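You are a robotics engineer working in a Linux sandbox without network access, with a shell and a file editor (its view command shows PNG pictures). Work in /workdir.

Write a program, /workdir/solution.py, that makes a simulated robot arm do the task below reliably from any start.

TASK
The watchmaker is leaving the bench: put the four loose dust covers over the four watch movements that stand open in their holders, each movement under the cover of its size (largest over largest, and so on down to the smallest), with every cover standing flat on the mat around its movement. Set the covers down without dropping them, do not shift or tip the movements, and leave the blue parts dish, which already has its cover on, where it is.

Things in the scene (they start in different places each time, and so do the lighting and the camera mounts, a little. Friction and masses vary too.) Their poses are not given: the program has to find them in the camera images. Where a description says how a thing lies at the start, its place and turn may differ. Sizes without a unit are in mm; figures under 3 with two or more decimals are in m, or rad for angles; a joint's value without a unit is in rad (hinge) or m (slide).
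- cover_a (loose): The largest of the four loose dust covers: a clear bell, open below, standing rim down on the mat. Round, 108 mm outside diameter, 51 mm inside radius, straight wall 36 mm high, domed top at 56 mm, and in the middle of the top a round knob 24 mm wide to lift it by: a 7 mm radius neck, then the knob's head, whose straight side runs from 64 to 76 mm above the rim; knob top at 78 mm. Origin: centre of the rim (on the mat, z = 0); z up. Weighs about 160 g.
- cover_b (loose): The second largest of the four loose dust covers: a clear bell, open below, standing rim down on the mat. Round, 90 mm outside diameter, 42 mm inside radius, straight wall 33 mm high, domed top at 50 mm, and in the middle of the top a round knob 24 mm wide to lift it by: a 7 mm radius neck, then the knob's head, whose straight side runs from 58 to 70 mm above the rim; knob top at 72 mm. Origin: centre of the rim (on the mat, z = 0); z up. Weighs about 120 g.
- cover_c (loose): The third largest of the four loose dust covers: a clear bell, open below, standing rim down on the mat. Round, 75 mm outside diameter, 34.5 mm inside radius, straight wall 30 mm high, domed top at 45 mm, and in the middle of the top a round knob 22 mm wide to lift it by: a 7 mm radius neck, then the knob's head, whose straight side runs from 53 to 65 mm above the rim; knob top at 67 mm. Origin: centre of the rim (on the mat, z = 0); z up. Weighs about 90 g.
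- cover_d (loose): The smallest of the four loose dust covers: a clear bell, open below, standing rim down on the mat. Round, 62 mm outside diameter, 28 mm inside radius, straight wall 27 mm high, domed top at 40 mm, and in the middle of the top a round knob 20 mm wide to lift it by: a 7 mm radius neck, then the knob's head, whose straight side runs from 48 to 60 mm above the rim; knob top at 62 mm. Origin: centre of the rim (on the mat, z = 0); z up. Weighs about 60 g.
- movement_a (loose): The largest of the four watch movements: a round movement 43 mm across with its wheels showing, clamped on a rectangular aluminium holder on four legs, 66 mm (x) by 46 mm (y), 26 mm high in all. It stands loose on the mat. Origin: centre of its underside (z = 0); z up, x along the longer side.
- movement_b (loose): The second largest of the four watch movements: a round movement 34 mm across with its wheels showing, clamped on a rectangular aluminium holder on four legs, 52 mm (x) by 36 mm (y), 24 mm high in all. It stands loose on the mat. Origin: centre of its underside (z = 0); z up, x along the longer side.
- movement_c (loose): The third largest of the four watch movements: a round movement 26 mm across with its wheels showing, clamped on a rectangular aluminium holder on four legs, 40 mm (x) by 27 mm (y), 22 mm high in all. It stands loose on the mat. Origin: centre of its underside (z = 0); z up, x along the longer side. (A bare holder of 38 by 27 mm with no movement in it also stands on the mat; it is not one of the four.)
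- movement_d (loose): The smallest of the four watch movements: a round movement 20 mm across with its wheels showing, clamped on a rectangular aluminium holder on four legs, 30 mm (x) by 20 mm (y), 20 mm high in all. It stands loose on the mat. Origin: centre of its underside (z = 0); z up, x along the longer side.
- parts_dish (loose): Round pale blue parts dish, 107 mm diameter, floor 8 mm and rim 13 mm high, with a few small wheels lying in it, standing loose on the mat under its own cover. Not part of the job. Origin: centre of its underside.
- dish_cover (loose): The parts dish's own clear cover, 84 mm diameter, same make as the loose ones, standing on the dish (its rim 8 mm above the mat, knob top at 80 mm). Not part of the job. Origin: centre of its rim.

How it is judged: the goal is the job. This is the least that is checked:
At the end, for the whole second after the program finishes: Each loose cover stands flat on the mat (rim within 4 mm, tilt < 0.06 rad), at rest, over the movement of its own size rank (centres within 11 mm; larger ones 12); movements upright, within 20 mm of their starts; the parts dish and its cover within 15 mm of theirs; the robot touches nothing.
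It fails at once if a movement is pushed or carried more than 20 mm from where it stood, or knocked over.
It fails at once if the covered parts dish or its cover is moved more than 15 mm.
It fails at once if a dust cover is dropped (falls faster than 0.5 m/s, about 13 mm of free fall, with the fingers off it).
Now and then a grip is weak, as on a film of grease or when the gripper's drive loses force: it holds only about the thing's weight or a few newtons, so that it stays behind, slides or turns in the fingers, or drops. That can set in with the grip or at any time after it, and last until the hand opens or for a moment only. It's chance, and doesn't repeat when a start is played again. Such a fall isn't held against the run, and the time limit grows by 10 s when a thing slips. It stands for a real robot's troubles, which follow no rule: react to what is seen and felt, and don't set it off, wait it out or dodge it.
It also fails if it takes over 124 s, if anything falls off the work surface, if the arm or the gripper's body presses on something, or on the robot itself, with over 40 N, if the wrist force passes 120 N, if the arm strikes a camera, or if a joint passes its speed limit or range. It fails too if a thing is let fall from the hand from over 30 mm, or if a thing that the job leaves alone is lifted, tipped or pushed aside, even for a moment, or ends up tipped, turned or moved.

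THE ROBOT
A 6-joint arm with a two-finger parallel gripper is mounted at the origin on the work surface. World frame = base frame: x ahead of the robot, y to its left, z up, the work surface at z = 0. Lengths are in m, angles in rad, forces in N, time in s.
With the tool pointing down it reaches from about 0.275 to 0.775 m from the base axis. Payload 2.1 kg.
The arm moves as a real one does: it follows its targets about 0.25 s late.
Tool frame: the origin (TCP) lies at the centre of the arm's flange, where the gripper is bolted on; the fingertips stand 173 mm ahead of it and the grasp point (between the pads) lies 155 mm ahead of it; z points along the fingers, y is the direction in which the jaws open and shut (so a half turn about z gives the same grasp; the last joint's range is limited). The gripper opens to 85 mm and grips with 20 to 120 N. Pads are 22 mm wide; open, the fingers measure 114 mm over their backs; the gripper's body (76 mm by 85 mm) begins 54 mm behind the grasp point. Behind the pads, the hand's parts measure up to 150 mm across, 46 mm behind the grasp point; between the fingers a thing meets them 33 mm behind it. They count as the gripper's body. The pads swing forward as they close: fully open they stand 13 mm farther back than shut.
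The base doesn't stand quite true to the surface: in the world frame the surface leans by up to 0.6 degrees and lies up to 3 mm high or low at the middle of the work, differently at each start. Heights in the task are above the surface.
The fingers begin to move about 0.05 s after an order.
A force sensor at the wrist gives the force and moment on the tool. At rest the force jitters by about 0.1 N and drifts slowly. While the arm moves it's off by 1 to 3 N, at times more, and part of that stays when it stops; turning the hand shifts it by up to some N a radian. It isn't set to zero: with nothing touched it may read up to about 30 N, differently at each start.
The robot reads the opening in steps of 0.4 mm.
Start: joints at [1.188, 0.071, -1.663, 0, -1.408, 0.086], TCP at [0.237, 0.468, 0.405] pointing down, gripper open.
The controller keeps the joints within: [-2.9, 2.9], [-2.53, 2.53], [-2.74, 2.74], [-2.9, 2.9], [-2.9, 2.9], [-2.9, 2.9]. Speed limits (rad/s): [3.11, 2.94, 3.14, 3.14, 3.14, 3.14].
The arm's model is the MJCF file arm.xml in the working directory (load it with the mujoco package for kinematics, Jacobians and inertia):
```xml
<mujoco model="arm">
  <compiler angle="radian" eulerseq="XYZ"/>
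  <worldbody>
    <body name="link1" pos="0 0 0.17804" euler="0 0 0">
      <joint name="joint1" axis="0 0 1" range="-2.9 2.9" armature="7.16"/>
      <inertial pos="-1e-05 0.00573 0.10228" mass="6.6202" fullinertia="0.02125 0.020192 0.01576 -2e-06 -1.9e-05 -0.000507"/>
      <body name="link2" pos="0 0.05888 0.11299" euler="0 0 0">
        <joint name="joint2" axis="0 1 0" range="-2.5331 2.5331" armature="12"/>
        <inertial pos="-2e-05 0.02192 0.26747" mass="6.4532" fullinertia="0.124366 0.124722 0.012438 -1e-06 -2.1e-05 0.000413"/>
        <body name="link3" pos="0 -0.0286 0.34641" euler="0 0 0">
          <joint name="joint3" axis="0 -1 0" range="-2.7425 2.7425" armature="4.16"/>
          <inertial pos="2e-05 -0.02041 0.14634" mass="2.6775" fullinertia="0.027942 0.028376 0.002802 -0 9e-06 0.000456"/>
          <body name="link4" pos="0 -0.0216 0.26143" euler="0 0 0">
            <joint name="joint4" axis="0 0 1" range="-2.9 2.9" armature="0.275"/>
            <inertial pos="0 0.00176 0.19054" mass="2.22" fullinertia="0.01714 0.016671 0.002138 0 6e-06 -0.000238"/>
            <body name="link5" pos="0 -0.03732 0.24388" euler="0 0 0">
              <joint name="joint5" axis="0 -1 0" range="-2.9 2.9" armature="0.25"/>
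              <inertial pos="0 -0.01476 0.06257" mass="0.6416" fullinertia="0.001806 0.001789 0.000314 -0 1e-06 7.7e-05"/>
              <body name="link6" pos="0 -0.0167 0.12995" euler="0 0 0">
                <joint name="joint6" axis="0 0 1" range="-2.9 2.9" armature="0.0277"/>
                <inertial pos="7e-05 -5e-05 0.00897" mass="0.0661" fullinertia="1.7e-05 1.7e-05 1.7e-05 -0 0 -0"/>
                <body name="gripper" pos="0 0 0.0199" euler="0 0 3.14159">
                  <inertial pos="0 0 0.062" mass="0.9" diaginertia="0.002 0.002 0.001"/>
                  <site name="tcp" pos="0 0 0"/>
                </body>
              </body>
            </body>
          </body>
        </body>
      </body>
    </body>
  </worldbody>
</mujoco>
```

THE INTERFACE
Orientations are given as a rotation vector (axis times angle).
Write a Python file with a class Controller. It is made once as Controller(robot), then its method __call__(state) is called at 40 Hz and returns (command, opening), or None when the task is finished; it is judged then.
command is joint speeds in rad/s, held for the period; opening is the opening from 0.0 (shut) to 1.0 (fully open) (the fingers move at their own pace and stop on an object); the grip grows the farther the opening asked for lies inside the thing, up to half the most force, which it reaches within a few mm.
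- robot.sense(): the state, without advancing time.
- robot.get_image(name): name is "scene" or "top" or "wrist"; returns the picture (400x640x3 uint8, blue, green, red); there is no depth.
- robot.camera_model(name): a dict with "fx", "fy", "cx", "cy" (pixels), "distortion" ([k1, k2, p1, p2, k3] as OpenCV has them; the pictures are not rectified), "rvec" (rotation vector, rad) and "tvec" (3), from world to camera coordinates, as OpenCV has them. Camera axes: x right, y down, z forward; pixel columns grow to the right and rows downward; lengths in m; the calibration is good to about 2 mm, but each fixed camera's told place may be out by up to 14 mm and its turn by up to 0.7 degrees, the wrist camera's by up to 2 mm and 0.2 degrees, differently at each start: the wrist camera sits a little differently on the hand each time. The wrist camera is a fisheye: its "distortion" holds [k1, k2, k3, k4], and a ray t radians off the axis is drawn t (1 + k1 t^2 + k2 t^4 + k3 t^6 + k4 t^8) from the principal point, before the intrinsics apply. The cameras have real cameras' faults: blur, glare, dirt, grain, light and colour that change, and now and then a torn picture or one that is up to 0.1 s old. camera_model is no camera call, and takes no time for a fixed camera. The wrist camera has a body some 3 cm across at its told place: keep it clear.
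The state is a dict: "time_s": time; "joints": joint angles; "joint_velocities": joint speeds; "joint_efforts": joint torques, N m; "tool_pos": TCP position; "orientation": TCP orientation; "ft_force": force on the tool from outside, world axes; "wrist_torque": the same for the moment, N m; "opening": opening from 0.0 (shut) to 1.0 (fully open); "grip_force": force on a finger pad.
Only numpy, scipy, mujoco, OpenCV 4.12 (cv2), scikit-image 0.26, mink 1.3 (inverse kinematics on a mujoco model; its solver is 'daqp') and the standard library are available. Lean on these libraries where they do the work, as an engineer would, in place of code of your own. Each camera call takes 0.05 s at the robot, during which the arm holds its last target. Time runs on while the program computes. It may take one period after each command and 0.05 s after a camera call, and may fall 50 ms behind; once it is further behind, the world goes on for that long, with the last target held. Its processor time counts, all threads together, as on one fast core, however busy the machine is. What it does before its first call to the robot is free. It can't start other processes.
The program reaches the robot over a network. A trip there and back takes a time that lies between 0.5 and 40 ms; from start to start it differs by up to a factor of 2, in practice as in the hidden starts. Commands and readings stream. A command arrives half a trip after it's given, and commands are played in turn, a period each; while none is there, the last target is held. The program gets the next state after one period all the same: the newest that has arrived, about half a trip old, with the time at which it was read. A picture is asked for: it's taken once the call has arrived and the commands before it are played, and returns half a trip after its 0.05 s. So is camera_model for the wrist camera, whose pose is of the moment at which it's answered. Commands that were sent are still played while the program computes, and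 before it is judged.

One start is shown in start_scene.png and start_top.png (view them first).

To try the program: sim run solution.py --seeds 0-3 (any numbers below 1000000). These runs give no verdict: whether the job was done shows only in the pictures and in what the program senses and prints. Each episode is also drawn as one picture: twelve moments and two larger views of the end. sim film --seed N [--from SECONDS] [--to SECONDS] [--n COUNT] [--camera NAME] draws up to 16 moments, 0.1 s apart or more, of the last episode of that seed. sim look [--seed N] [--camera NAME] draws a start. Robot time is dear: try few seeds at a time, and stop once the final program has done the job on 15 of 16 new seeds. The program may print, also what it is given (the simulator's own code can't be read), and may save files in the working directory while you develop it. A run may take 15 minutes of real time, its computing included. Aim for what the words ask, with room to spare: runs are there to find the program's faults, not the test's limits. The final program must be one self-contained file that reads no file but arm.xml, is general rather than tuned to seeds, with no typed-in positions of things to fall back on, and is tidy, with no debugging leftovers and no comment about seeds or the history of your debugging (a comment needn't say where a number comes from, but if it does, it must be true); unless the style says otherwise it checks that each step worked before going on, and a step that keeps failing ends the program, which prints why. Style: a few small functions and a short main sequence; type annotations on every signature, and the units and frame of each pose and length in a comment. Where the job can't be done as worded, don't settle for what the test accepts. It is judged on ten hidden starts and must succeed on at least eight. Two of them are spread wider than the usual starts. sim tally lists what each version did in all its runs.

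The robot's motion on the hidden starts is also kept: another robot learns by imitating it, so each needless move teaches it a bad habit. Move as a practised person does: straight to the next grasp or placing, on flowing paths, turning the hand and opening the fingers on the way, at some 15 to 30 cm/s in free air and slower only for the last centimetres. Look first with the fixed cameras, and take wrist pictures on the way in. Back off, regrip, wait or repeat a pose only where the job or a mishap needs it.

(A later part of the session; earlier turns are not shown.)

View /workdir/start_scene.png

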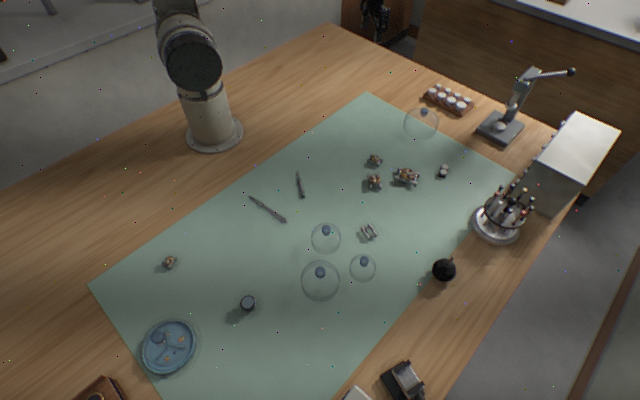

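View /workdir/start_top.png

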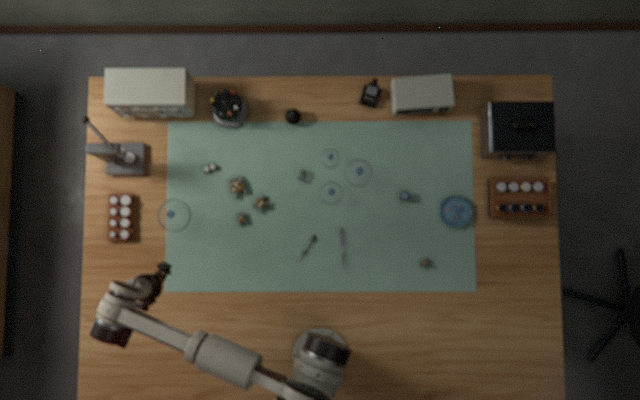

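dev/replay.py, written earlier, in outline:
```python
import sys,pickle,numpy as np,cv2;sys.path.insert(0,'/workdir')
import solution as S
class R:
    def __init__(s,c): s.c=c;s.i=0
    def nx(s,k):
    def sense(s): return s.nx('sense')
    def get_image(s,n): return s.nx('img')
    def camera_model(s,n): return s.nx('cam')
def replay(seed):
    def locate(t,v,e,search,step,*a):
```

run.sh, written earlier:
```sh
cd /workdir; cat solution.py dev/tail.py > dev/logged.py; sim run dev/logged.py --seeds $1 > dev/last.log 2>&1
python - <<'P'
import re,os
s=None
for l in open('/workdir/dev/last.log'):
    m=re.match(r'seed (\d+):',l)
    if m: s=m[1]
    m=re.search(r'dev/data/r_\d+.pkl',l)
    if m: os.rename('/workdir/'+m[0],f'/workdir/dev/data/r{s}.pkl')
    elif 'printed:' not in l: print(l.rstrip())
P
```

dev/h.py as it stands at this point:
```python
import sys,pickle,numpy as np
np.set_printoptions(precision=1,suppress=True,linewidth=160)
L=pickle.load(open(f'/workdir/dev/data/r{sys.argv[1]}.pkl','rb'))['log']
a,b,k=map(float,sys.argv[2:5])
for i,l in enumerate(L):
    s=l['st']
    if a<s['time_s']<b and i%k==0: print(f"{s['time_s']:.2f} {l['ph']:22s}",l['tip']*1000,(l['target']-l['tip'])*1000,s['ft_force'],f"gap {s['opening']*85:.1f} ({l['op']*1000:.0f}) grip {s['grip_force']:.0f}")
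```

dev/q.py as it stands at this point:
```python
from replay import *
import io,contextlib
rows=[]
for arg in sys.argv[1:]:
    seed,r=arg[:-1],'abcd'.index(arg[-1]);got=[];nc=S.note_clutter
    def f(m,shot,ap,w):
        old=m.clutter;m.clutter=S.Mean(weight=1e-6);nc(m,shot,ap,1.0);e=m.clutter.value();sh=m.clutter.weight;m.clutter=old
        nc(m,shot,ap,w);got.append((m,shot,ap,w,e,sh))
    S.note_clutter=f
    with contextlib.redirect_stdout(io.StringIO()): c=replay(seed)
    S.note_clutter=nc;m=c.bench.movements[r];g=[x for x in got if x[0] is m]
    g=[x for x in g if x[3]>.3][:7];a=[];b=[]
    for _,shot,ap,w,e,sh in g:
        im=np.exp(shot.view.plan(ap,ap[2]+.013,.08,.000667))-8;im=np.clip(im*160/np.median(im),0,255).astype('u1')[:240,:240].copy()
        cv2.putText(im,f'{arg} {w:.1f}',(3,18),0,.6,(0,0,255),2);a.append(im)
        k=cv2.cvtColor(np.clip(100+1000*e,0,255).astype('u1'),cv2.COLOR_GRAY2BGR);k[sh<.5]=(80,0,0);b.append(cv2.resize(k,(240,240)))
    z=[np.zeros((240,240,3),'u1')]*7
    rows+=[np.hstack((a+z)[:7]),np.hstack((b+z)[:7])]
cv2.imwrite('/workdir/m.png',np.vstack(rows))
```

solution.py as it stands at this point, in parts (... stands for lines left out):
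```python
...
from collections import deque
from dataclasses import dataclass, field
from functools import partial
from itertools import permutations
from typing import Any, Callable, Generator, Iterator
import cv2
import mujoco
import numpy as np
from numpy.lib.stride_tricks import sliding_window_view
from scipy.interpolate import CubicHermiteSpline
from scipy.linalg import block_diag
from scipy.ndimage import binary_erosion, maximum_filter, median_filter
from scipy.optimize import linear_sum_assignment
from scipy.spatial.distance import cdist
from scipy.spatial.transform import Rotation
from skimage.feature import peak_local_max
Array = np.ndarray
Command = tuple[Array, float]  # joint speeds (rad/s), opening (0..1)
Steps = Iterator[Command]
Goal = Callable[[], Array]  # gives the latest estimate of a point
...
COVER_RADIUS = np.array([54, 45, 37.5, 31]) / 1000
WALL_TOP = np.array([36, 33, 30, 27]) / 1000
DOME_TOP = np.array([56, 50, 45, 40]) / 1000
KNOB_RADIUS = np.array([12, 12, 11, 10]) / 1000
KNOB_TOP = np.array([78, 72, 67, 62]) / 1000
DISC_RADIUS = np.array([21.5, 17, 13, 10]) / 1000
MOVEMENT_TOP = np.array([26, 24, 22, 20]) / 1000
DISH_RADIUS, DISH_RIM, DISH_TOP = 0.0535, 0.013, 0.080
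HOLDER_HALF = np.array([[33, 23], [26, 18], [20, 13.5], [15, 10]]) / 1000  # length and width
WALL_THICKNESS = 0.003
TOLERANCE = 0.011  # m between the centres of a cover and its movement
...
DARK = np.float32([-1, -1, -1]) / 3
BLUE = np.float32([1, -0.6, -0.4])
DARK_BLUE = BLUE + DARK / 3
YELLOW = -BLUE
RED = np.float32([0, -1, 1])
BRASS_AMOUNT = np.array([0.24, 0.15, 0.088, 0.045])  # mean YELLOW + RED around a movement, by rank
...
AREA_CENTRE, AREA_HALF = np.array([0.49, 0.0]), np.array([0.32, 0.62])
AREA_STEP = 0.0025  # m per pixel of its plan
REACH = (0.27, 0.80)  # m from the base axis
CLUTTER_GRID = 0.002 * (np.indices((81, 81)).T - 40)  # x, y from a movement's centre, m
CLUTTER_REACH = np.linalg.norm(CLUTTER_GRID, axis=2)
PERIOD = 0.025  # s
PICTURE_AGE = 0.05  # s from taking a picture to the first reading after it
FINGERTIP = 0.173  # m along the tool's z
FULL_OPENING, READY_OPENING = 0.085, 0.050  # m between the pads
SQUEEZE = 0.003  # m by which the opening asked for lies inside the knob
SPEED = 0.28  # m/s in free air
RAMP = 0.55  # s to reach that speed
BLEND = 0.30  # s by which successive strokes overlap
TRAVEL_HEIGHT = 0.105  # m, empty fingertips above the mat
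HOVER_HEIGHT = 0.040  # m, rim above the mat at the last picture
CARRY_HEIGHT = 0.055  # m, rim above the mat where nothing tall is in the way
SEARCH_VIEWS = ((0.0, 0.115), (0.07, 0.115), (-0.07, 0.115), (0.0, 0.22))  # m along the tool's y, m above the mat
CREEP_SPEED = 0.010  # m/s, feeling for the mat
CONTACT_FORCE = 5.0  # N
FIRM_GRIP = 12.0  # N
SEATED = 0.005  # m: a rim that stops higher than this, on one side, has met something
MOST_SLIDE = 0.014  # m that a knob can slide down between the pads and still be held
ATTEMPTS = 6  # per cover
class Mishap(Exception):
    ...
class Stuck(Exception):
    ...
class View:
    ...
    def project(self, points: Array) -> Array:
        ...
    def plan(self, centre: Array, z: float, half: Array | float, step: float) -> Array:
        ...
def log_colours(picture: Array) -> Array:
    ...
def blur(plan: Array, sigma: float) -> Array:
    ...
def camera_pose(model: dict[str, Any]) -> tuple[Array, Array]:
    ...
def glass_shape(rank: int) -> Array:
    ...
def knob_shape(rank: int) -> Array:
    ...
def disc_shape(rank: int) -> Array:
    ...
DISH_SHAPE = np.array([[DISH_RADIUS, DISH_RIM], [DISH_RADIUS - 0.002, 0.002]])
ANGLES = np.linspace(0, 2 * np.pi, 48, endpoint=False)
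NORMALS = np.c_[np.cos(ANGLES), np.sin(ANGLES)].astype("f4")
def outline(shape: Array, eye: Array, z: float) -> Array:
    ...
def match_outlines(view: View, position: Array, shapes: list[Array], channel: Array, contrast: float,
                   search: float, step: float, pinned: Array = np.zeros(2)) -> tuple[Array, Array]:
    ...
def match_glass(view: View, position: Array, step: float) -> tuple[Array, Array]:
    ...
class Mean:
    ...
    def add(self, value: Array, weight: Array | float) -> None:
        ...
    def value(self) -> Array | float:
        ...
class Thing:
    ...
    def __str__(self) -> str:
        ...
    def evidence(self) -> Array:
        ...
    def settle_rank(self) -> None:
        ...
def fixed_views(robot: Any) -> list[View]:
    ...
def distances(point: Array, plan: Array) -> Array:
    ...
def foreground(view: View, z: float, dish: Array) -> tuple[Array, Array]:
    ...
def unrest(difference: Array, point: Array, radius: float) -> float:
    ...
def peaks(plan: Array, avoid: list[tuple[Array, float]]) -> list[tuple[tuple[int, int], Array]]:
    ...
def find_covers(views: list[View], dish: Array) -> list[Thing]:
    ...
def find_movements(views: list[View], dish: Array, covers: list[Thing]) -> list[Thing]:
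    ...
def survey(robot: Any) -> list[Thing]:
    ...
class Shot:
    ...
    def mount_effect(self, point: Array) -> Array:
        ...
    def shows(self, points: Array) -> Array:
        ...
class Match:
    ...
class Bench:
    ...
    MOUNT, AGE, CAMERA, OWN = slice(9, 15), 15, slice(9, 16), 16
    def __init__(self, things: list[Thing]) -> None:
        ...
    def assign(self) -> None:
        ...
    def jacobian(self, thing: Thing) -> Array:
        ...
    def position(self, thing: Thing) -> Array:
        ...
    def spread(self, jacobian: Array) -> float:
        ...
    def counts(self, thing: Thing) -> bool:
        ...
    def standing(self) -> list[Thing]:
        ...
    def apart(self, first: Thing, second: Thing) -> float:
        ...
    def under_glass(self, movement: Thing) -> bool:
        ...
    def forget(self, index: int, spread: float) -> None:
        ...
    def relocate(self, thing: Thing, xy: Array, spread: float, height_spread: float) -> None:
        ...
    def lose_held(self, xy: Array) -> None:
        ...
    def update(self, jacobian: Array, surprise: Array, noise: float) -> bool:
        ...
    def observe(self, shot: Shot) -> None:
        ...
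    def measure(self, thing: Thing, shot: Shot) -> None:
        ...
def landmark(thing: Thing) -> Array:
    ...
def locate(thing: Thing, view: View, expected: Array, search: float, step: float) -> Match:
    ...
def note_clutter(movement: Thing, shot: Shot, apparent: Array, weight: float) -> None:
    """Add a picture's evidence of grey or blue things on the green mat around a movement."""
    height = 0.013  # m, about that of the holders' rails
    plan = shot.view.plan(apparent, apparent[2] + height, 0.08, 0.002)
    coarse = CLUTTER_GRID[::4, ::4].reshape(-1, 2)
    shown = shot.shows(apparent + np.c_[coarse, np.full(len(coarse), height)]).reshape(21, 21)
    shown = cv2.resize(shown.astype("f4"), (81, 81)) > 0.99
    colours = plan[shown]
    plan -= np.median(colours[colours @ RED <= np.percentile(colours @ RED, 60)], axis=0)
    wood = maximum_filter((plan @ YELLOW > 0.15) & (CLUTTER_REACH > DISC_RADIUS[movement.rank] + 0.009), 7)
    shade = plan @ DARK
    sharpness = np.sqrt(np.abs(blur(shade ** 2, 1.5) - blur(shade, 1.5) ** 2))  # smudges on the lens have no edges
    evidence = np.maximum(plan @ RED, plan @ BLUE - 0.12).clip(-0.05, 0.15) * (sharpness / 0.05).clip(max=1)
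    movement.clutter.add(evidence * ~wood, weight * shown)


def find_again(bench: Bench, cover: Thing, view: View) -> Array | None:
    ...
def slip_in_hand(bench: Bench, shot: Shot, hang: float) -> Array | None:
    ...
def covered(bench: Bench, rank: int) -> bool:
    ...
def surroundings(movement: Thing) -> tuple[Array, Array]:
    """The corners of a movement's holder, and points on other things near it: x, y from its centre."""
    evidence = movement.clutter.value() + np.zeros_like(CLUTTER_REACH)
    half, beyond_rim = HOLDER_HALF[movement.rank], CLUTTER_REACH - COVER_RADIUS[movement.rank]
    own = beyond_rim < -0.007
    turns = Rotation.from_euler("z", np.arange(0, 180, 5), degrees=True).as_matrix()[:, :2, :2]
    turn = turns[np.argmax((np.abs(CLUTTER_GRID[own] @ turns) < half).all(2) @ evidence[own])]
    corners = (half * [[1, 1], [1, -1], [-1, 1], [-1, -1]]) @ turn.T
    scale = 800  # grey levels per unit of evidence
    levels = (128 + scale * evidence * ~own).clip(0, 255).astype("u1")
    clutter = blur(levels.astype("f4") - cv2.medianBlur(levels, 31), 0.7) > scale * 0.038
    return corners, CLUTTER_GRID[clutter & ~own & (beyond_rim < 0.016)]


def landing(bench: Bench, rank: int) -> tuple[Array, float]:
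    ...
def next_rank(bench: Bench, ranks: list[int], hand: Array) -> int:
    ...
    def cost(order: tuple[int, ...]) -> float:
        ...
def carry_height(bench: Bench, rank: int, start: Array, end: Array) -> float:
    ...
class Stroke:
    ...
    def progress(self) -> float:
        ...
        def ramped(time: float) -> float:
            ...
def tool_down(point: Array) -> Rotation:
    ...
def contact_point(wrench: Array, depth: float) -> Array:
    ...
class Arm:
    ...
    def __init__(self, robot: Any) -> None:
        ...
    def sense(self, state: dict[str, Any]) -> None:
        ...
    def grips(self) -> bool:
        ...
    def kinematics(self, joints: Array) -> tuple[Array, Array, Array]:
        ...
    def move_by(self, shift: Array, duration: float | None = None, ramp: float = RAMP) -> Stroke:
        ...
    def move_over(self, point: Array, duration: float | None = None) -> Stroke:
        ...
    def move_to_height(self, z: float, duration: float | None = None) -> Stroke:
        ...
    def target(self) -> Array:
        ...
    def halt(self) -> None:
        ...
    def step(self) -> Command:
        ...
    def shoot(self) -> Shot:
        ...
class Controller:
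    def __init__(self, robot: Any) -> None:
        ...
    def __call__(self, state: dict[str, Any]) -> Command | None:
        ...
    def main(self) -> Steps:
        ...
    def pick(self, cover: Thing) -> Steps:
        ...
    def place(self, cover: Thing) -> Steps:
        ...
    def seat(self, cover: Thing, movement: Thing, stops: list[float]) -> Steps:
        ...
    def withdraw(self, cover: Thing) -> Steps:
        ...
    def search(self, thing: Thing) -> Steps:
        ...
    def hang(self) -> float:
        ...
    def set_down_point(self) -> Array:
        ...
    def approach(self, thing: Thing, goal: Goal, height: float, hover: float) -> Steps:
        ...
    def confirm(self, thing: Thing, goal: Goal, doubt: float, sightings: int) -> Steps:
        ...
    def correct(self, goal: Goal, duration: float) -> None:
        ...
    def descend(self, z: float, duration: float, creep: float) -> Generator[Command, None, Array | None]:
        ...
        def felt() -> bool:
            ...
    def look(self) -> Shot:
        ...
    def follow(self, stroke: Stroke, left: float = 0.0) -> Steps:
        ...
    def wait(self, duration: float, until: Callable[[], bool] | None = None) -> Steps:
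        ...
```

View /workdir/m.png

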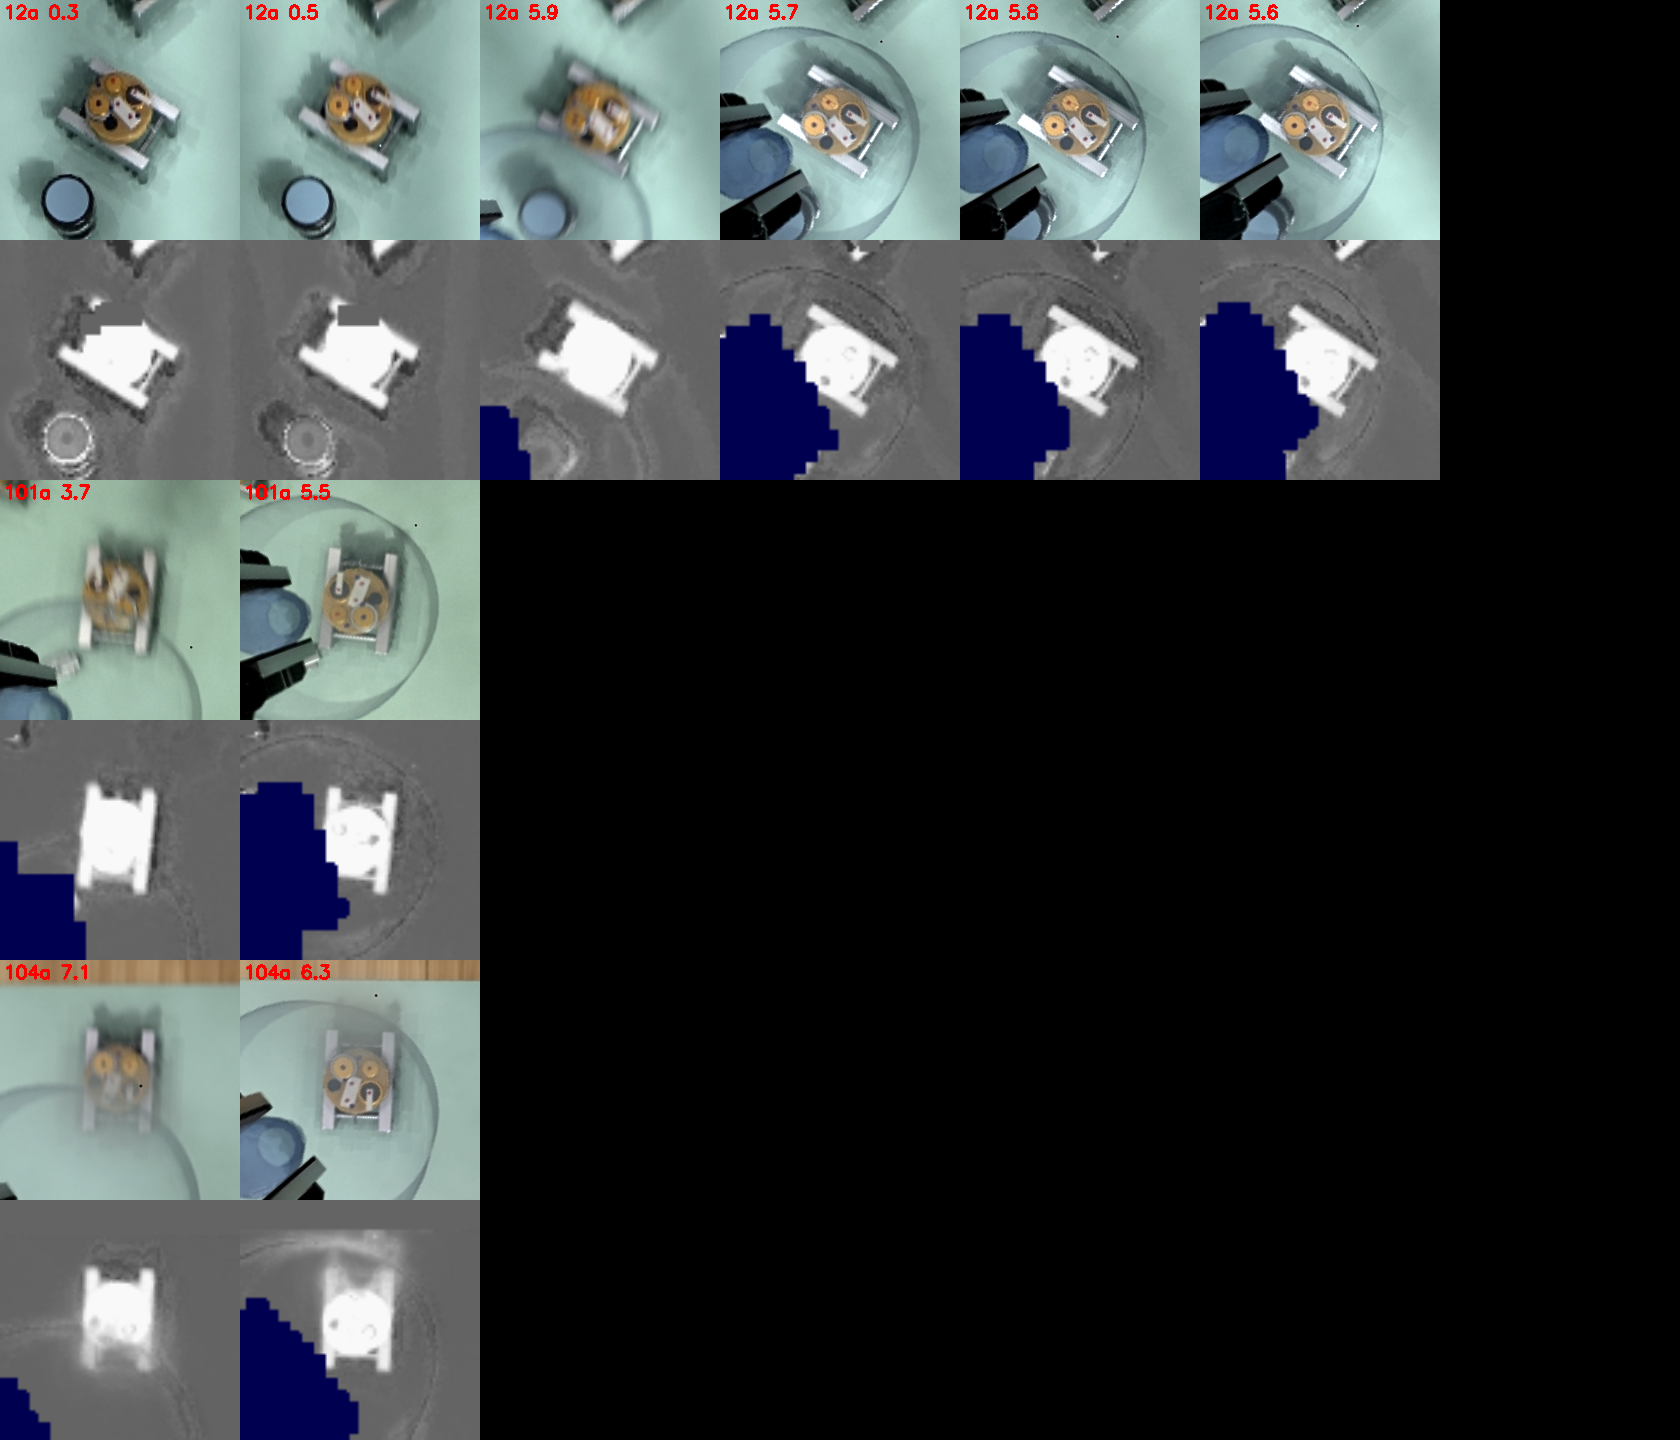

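```bash
cd /workdir && cat > dev/r.py <<'P'
import sys,io,contextlib,types,numpy as np
sys.path.insert(0,'/workdir/dev');import replay as R
src=open('/workdir/solution.py').read()
for thr,sharp in [(0.038,.05),(0.028,.05),(0.028,.03),(0.028,1e-6),(0.032,1e-6)]:
    M=types.ModuleType('m');sys.modules['m']=M;exec(src.replace('scale * 0.038',f'scale * {thr}').replace('sharpness / 0.05',f'sharpness / {sharp}'),M.__dict__)
    R.S=M;out=[];seat=M.Controller.seat
    for seed in ['12','22','100','101','102','104','105','106','107']:
        done=set()
        def f(c,cover,mv,stops):
            if cover.rank not in done:
                done.add(cover.rank);p,g=M.landing(c.bench,cover.rank);o=(p-c.bench.position(mv))[:2]*1e3
                if np.hypot(*o)>1: out.append(f'{seed}{"abcd"[cover.rank]}({o[0]:.0f},{o[1]:.0f})')
            return seat(c,cover,mv,stops)
        M.Controller.seat=f
        with contextlib.redirect_stdout(io.StringIO()): R.replay(seed)
        if len(done)<4: out.append(f'[{seed}:{len(done)}]')
    print(thr,sharp,*out)
P
python dev/r.py
```

```text
0.038 0.05 12a(-1,2) 12b(-2,-8) 22a(6,-5) 22d(-4,-4) 101a(3,-8) [102:3] [104:3] 107b(1,-2) 107c(-1,5)
0.028 0.05 [12:2] 22a(6,-5) 22d(-4,-4) 100c(-5,7) [100:2] 101a(3,-8) 102a(8,0) 104a(-1,9) 107b(1,-2) 107c(-1,5)
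0.028 0.03 [12:2] 22a(6,-5) 22d(-4,-4) 100c(-5,7) [100:2] 101a(3,-8) 102a(8,0) 104a(-1,9) 107b(1,-2) 107c(-1,5)
0.028 1e-06 [12:2] 22a(6,-5) 22d(-4,-4) 100c(-5,7) [100:2] 101a(3,-8) 102a(8,0) 104a(2,9) 107b(1,-2) 107c(-1,5)
0.032 1e-06 [12:2] 22a(6,-5) 22d(-4,-4) 100c(-5,7) [100:2] 101a(3,-8) [102:3] 104a(1,9) 107b(1,-2) 107c(-1,5)
```

```bash
cd /workdir && cat > dev/r.py <<'P'
import sys,io,contextlib,types,numpy as np,cv2
sys.path.insert(0,'/workdir/dev');import replay as R
S=R.S;cases={};seat=S.Controller.seat;nc=S.note_clutter
for seed in ['12','22','100','101','102','104','105','106','107','17']:
    got=[]
    def g(m,*a): got.append((m,a));nc(m,*a)
    def f(c,cover,mv,stops):
        cases.setdefault(f'{seed}{"abcd"[cover.rank]}',(cover.rank,[a for m,a in got if m is mv]));return seat(c,cover,mv,stops)
    S.Controller.seat=f;S.note_clutter=g
    with contextlib.redirect_stdout(io.StringIO()): R.replay(seed)
src=open('/workdir/solution.py').read();rows=[]
for ex in ['plan @ BLUE - 0.12','plan @ BLUE - 0.12 + 0.1*shade','plan @ BLUE - 0.14 + 0.15*shade','plan @ BLUE - 0.08']:
    M=types.ModuleType('m');sys.modules['m']=M;exec(src.replace('plan @ BLUE - 0.12',ex),M.__dict__);out=[];row=[]
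    for k,(r,calls) in cases.items():
        m=M.Thing('movement',np.zeros(3),np.zeros(4),r)
        for a in calls: M.note_clutter(m,*a)
        e=m.clutter.value()+np.zeros((81,81));b=M.CLUTTER_REACH-M.COVER_RADIUS[r];own=b<-.007
        lv=(128+800*e*~own).clip(0,255).astype('u1');t=M.blur(lv.astype('f4')-cv2.medianBlur(lv,31),.7)/.8
        out.append((t[~own&(b<.005)].max(),k))
        if k in('12a','22a','101a','100c','102a','104a','107c','22c'): row.append(cv2.resize(np.clip(100+2*t,0,255).astype('u1'),(200,200)))
    rows.append(np.hstack(row))
    print(ex,*[f'{k}:{v:.0f}' for v,k in sorted(out)[::-1][:14]])
cv2.imwrite('/workdir/m.png',np.vstack(rows))
P
python dev/r.py
```

View /workdir/m.png

```text
plan @ BLUE - 0.12 22a:71 101a:67 104a:38 100c:38 102a:34 12a:22 102b:19 100b:17 12c:16 106b:15 22b:13 17b:13 17a:12 22d:12
plan @ BLUE - 0.12 + 0.1*shade 22a:71 101a:67 12a:40 104a:38 100c:38 102a:34 102b:19 100b:17 12c:16 106b:15 22b:13 17b:13 17a:12 22d:12
plan @ BLUE - 0.14 + 0.15*shade 22a:71 101a:67 12a:42 104a:38 100c:38 102a:34 102b:19 100b:17 12c:16 106b:15 22b:13 17b:13 17a:12 22d:12
plan @ BLUE - 0.08 22a:71 101a:67 12a:38 104a:38 100c:38 102a:34 102b:19 100b:17 12c:16 106b:15 22b:13 17b:13 22d:12 17a:11
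```

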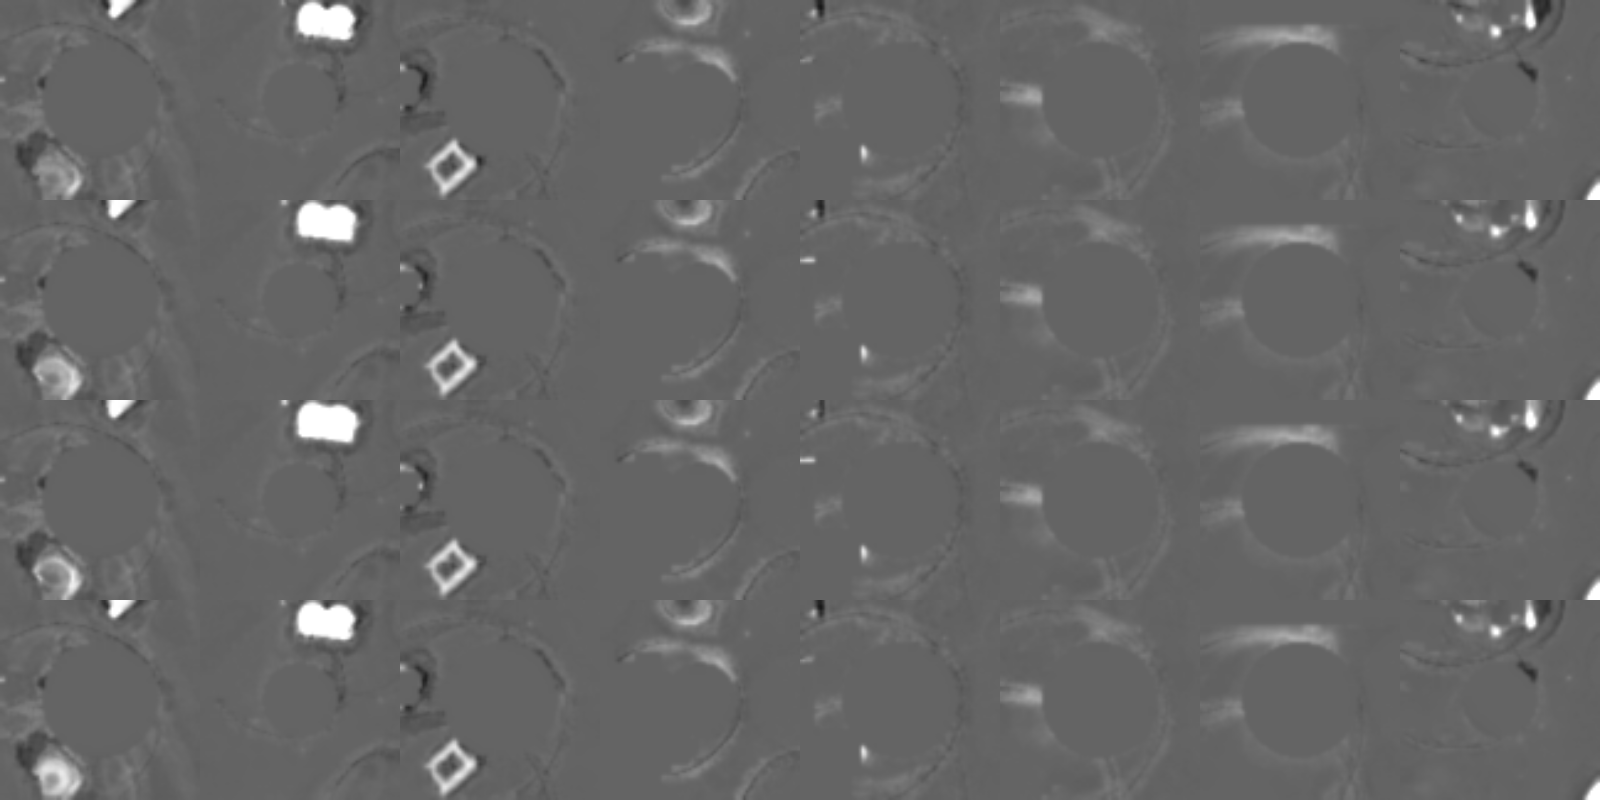

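```bash
cd /workdir && python - <<'P'
s=open('solution.py').read()
a='''    evidence = np.maximum(plan @ RED, plan @ BLUE - 0.12).clip(-0.05, 0.15) * (sharpness / 0.05).clip(max=1)
    movement.clutter.add(evidence * ~wood, weight * shown)
'''
b='''    evidence = np.maximum(plan @ RED, plan @ BLUE + 0.1 * shade - 0.08).clip(-0.05, 0.15)
    movement.clutter.add(evidence * (sharpness / 0.05).clip(max=1) * ~wood, weight * shown)
'''
assert a in s
s=s.replace(a,b).replace('scale * 0.038','scale * 0.036')
open('solution.py','w').write(s)
r=open('dev/r.py').read()
r=r.replace("for ex in ['plan @ BLUE - 0.12','plan @ BLUE - 0.12 + 0.1*shade','plan @ BLUE - 0.14 + 0.15*shade','plan @ BLUE - 0.08']","for ex in ['']")
open('dev/r.py','w').write(r)
P
python dev/r.py; bash dev/run.sh 108-111; python dev/k.py 108 109 110 111
```

View /workdir/m.png

```text
 22a:70 101a:67 104a:38 100c:38 102a:34 102b:20 104d:17 12c:16 106b:15 22b:13 17b:13 22d:12 17a:11 101b:11
seed 108: ran (37.97 s, 0.33 s of it while the program computed)
  peaks (forces smoothed over 0.04 s; joint_speed as a share of its limit): {'wrist_N': 23.22, 'joint_speed': 0.28}
    down 0 -0.7 offset [ 0.3 -0.4] gap 157.8 lever 0.5 slip [0. 0. 0.]
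    down 3 2.2 offset [0.3 0. ] gap 75.0 lever 0.12 slip [0. 0. 0.]
    down 2 -0.8 offset [ 0.3 -0.2] gap 118.0 lever 0.38 slip [0. 0. 0.]
    down 1 -1.5 offset [0.2 0.3] gap 70.7 lever 0.4 slip [0. 0. 0.]
    All four movements are covered.
seed 109: ran (38.57 s, 0.28 s of it while the program computed)
  peaks (forces smoothed over 0.04 s; joint_speed as a share of its limit): {'wrist_N': 25.39, 'joint_speed': 0.23}
    down 0 3.2 offset [ 0.1 -0.1] gap 56.3 lever 0.23 slip [0. 0. 0.]
    down 2 -0.9 offset [0.2 0.1] gap 14.2 lever 0.2 slip [0. 0. 0.]
    down 3 -11.1 offset [0.1 0. ] gap 103.7 lever 0.31 slip [-4.7  0.  10.8]
    down 1 0.1 offset [0.2 0.2] gap 10.1 lever 0.31 slip [0. 0. 0.]
    All four movements are covered.
seed 110: ran (36.11 s, 0.33 s of it while the program computed)
  peaks (forces smoothed over 0.04 s; joint_speed as a share of its limit): {'wrist_N': 25.82, 'joint_speed': 0.29}
    down 2 -1.1 offset [0.4 0.2] gap 128.9 lever 0.34 slip [0. 0. 0.]
    down 3 1.4 offset [ 0.4 -0.2] gap 47.2 lever 0.63 slip [0. 0. 0.]
    down 0 0.5 offset [0.4 0.2] gap 61.6 lever 0.34 slip [0. 0. 0.]
    down 1 -0.1 offset [0.2 0.3] gap 166.6 lever 0.14 slip [0. 0. 0.]
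    All four movements are covered.
seed 111: ran (37.82 s, 0.3 s of it while the program computed)
  peaks (forces smoothed over 0.04 s; joint_speed as a share of its limit): {'wrist_N': 24.28, 'joint_speed': 0.23}
    down 0 -0.3 offset [0.2 0.1] gap 83.1 lever 0.1 slip [0. 0. 0.]
    down 2 0.2 offset [ 0.1 -0.1] gap 127.0 lever 0.37 slip [0. 0. 0.]
    down 3 -0.2 offset [0.1 0.1] gap 35.0 lever 0.4 slip [0. 0. 0.]
    down 1 0.4 offset [0.1 0.1] gap 80.1 lever 0.34 slip [0. 0. 0.]
    All four movements are covered.
seed 108 drawn, picture: /workdir/pics/film_53_108.png
seed 109 drawn, picture: /workdir/pics/film_53_109.png
seed 110 drawn, picture: /workdir/pics/film_53_110.png
seed 111 drawn, picture: /workdir/pics/film_53_111.png
4 run
108 0 final offset [ 0.44 -0.61  0.1 ] fits [ 0.27 -0.08  0.04  0.14] votes [4.   2.68 0.   0.  ]
108 1 final offset [-0.44 -0.47  0.31] fits [-0.18  0.24 -0.02  0.09] votes [2.11 3.93 3.02 0.  ]
108 2 final offset [-0.03 -0.07  0.09] fits [-0.32 -0.22  0.25  0.05] votes [0.18 3.28 3.83 0.04]
108 3 final offset [-0.9  -0.47 -0.29] fits [-0.34 -0.31 -0.14  0.24] votes [0.   0.   0.93 3.97]
109 0 final offset [-0.41 -1.01  0.3 ] fits [ 0.21 -0.05  0.    0.07] votes [3.99 3.   0.   0.  ]
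109 1 final offset [0.02 0.12 0.02] fits [-0.24  0.28 -0.06  0.08] votes [1.84 3.87 3.2  0.  ]
109 2 final offset [ 0.02  0.11 -0.01] fits [-0.32 -0.25  0.23  0.01] votes [0.   0.   3.19 3.53]
109 3 final offset [ 3.87  1.87 -0.08] fits [-0.4  -0.32 -0.15  0.26] votes [98.45 98.45 98.45  2.08]
110 0 final offset [ 0.3   0.48 -0.04] fits [ 0.25 -0.15  0.01  0.06] votes [3.06 3.98 2.05 0.  ]
110 1 final offset [-0.19  0.08  0.11] fits [-0.22  0.27 -0.12  0.01] votes [3.02 3.99 2.11 0.  ]
110 2 final offset [0.2  0.17 0.17] fits [-0.29 -0.19  0.26 -0.07] votes [0.   2.3  4.   1.64]
110 3 final offset [-1.21  0.89 -0.14] fits [-0.34 -0.32 -0.16  0.21] votes [0.   0.   2.36 3.91]
111 0 final offset [-2.06 -1.41 -0.  ] fits [ 0.25 -0.04  0.02  0.08] votes [3.88 3.42 0.   0.  ]
111 1 final offset [-0.74 -0.41 -0.04] fits [-0.21  0.29 -0.08  0.06] votes [3.31 3.92 1.64 0.  ]
111 2 final offset [-0.07  0.21 -0.06] fits [-0.31 -0.22  0.25 -0.09] votes [0.   2.45 4.   1.47]
111 3 final offset [0.02 0.76 0.02] fits [-0.39 -0.33 -0.12  0.26] votes [0.   0.   2.65 3.82]
```

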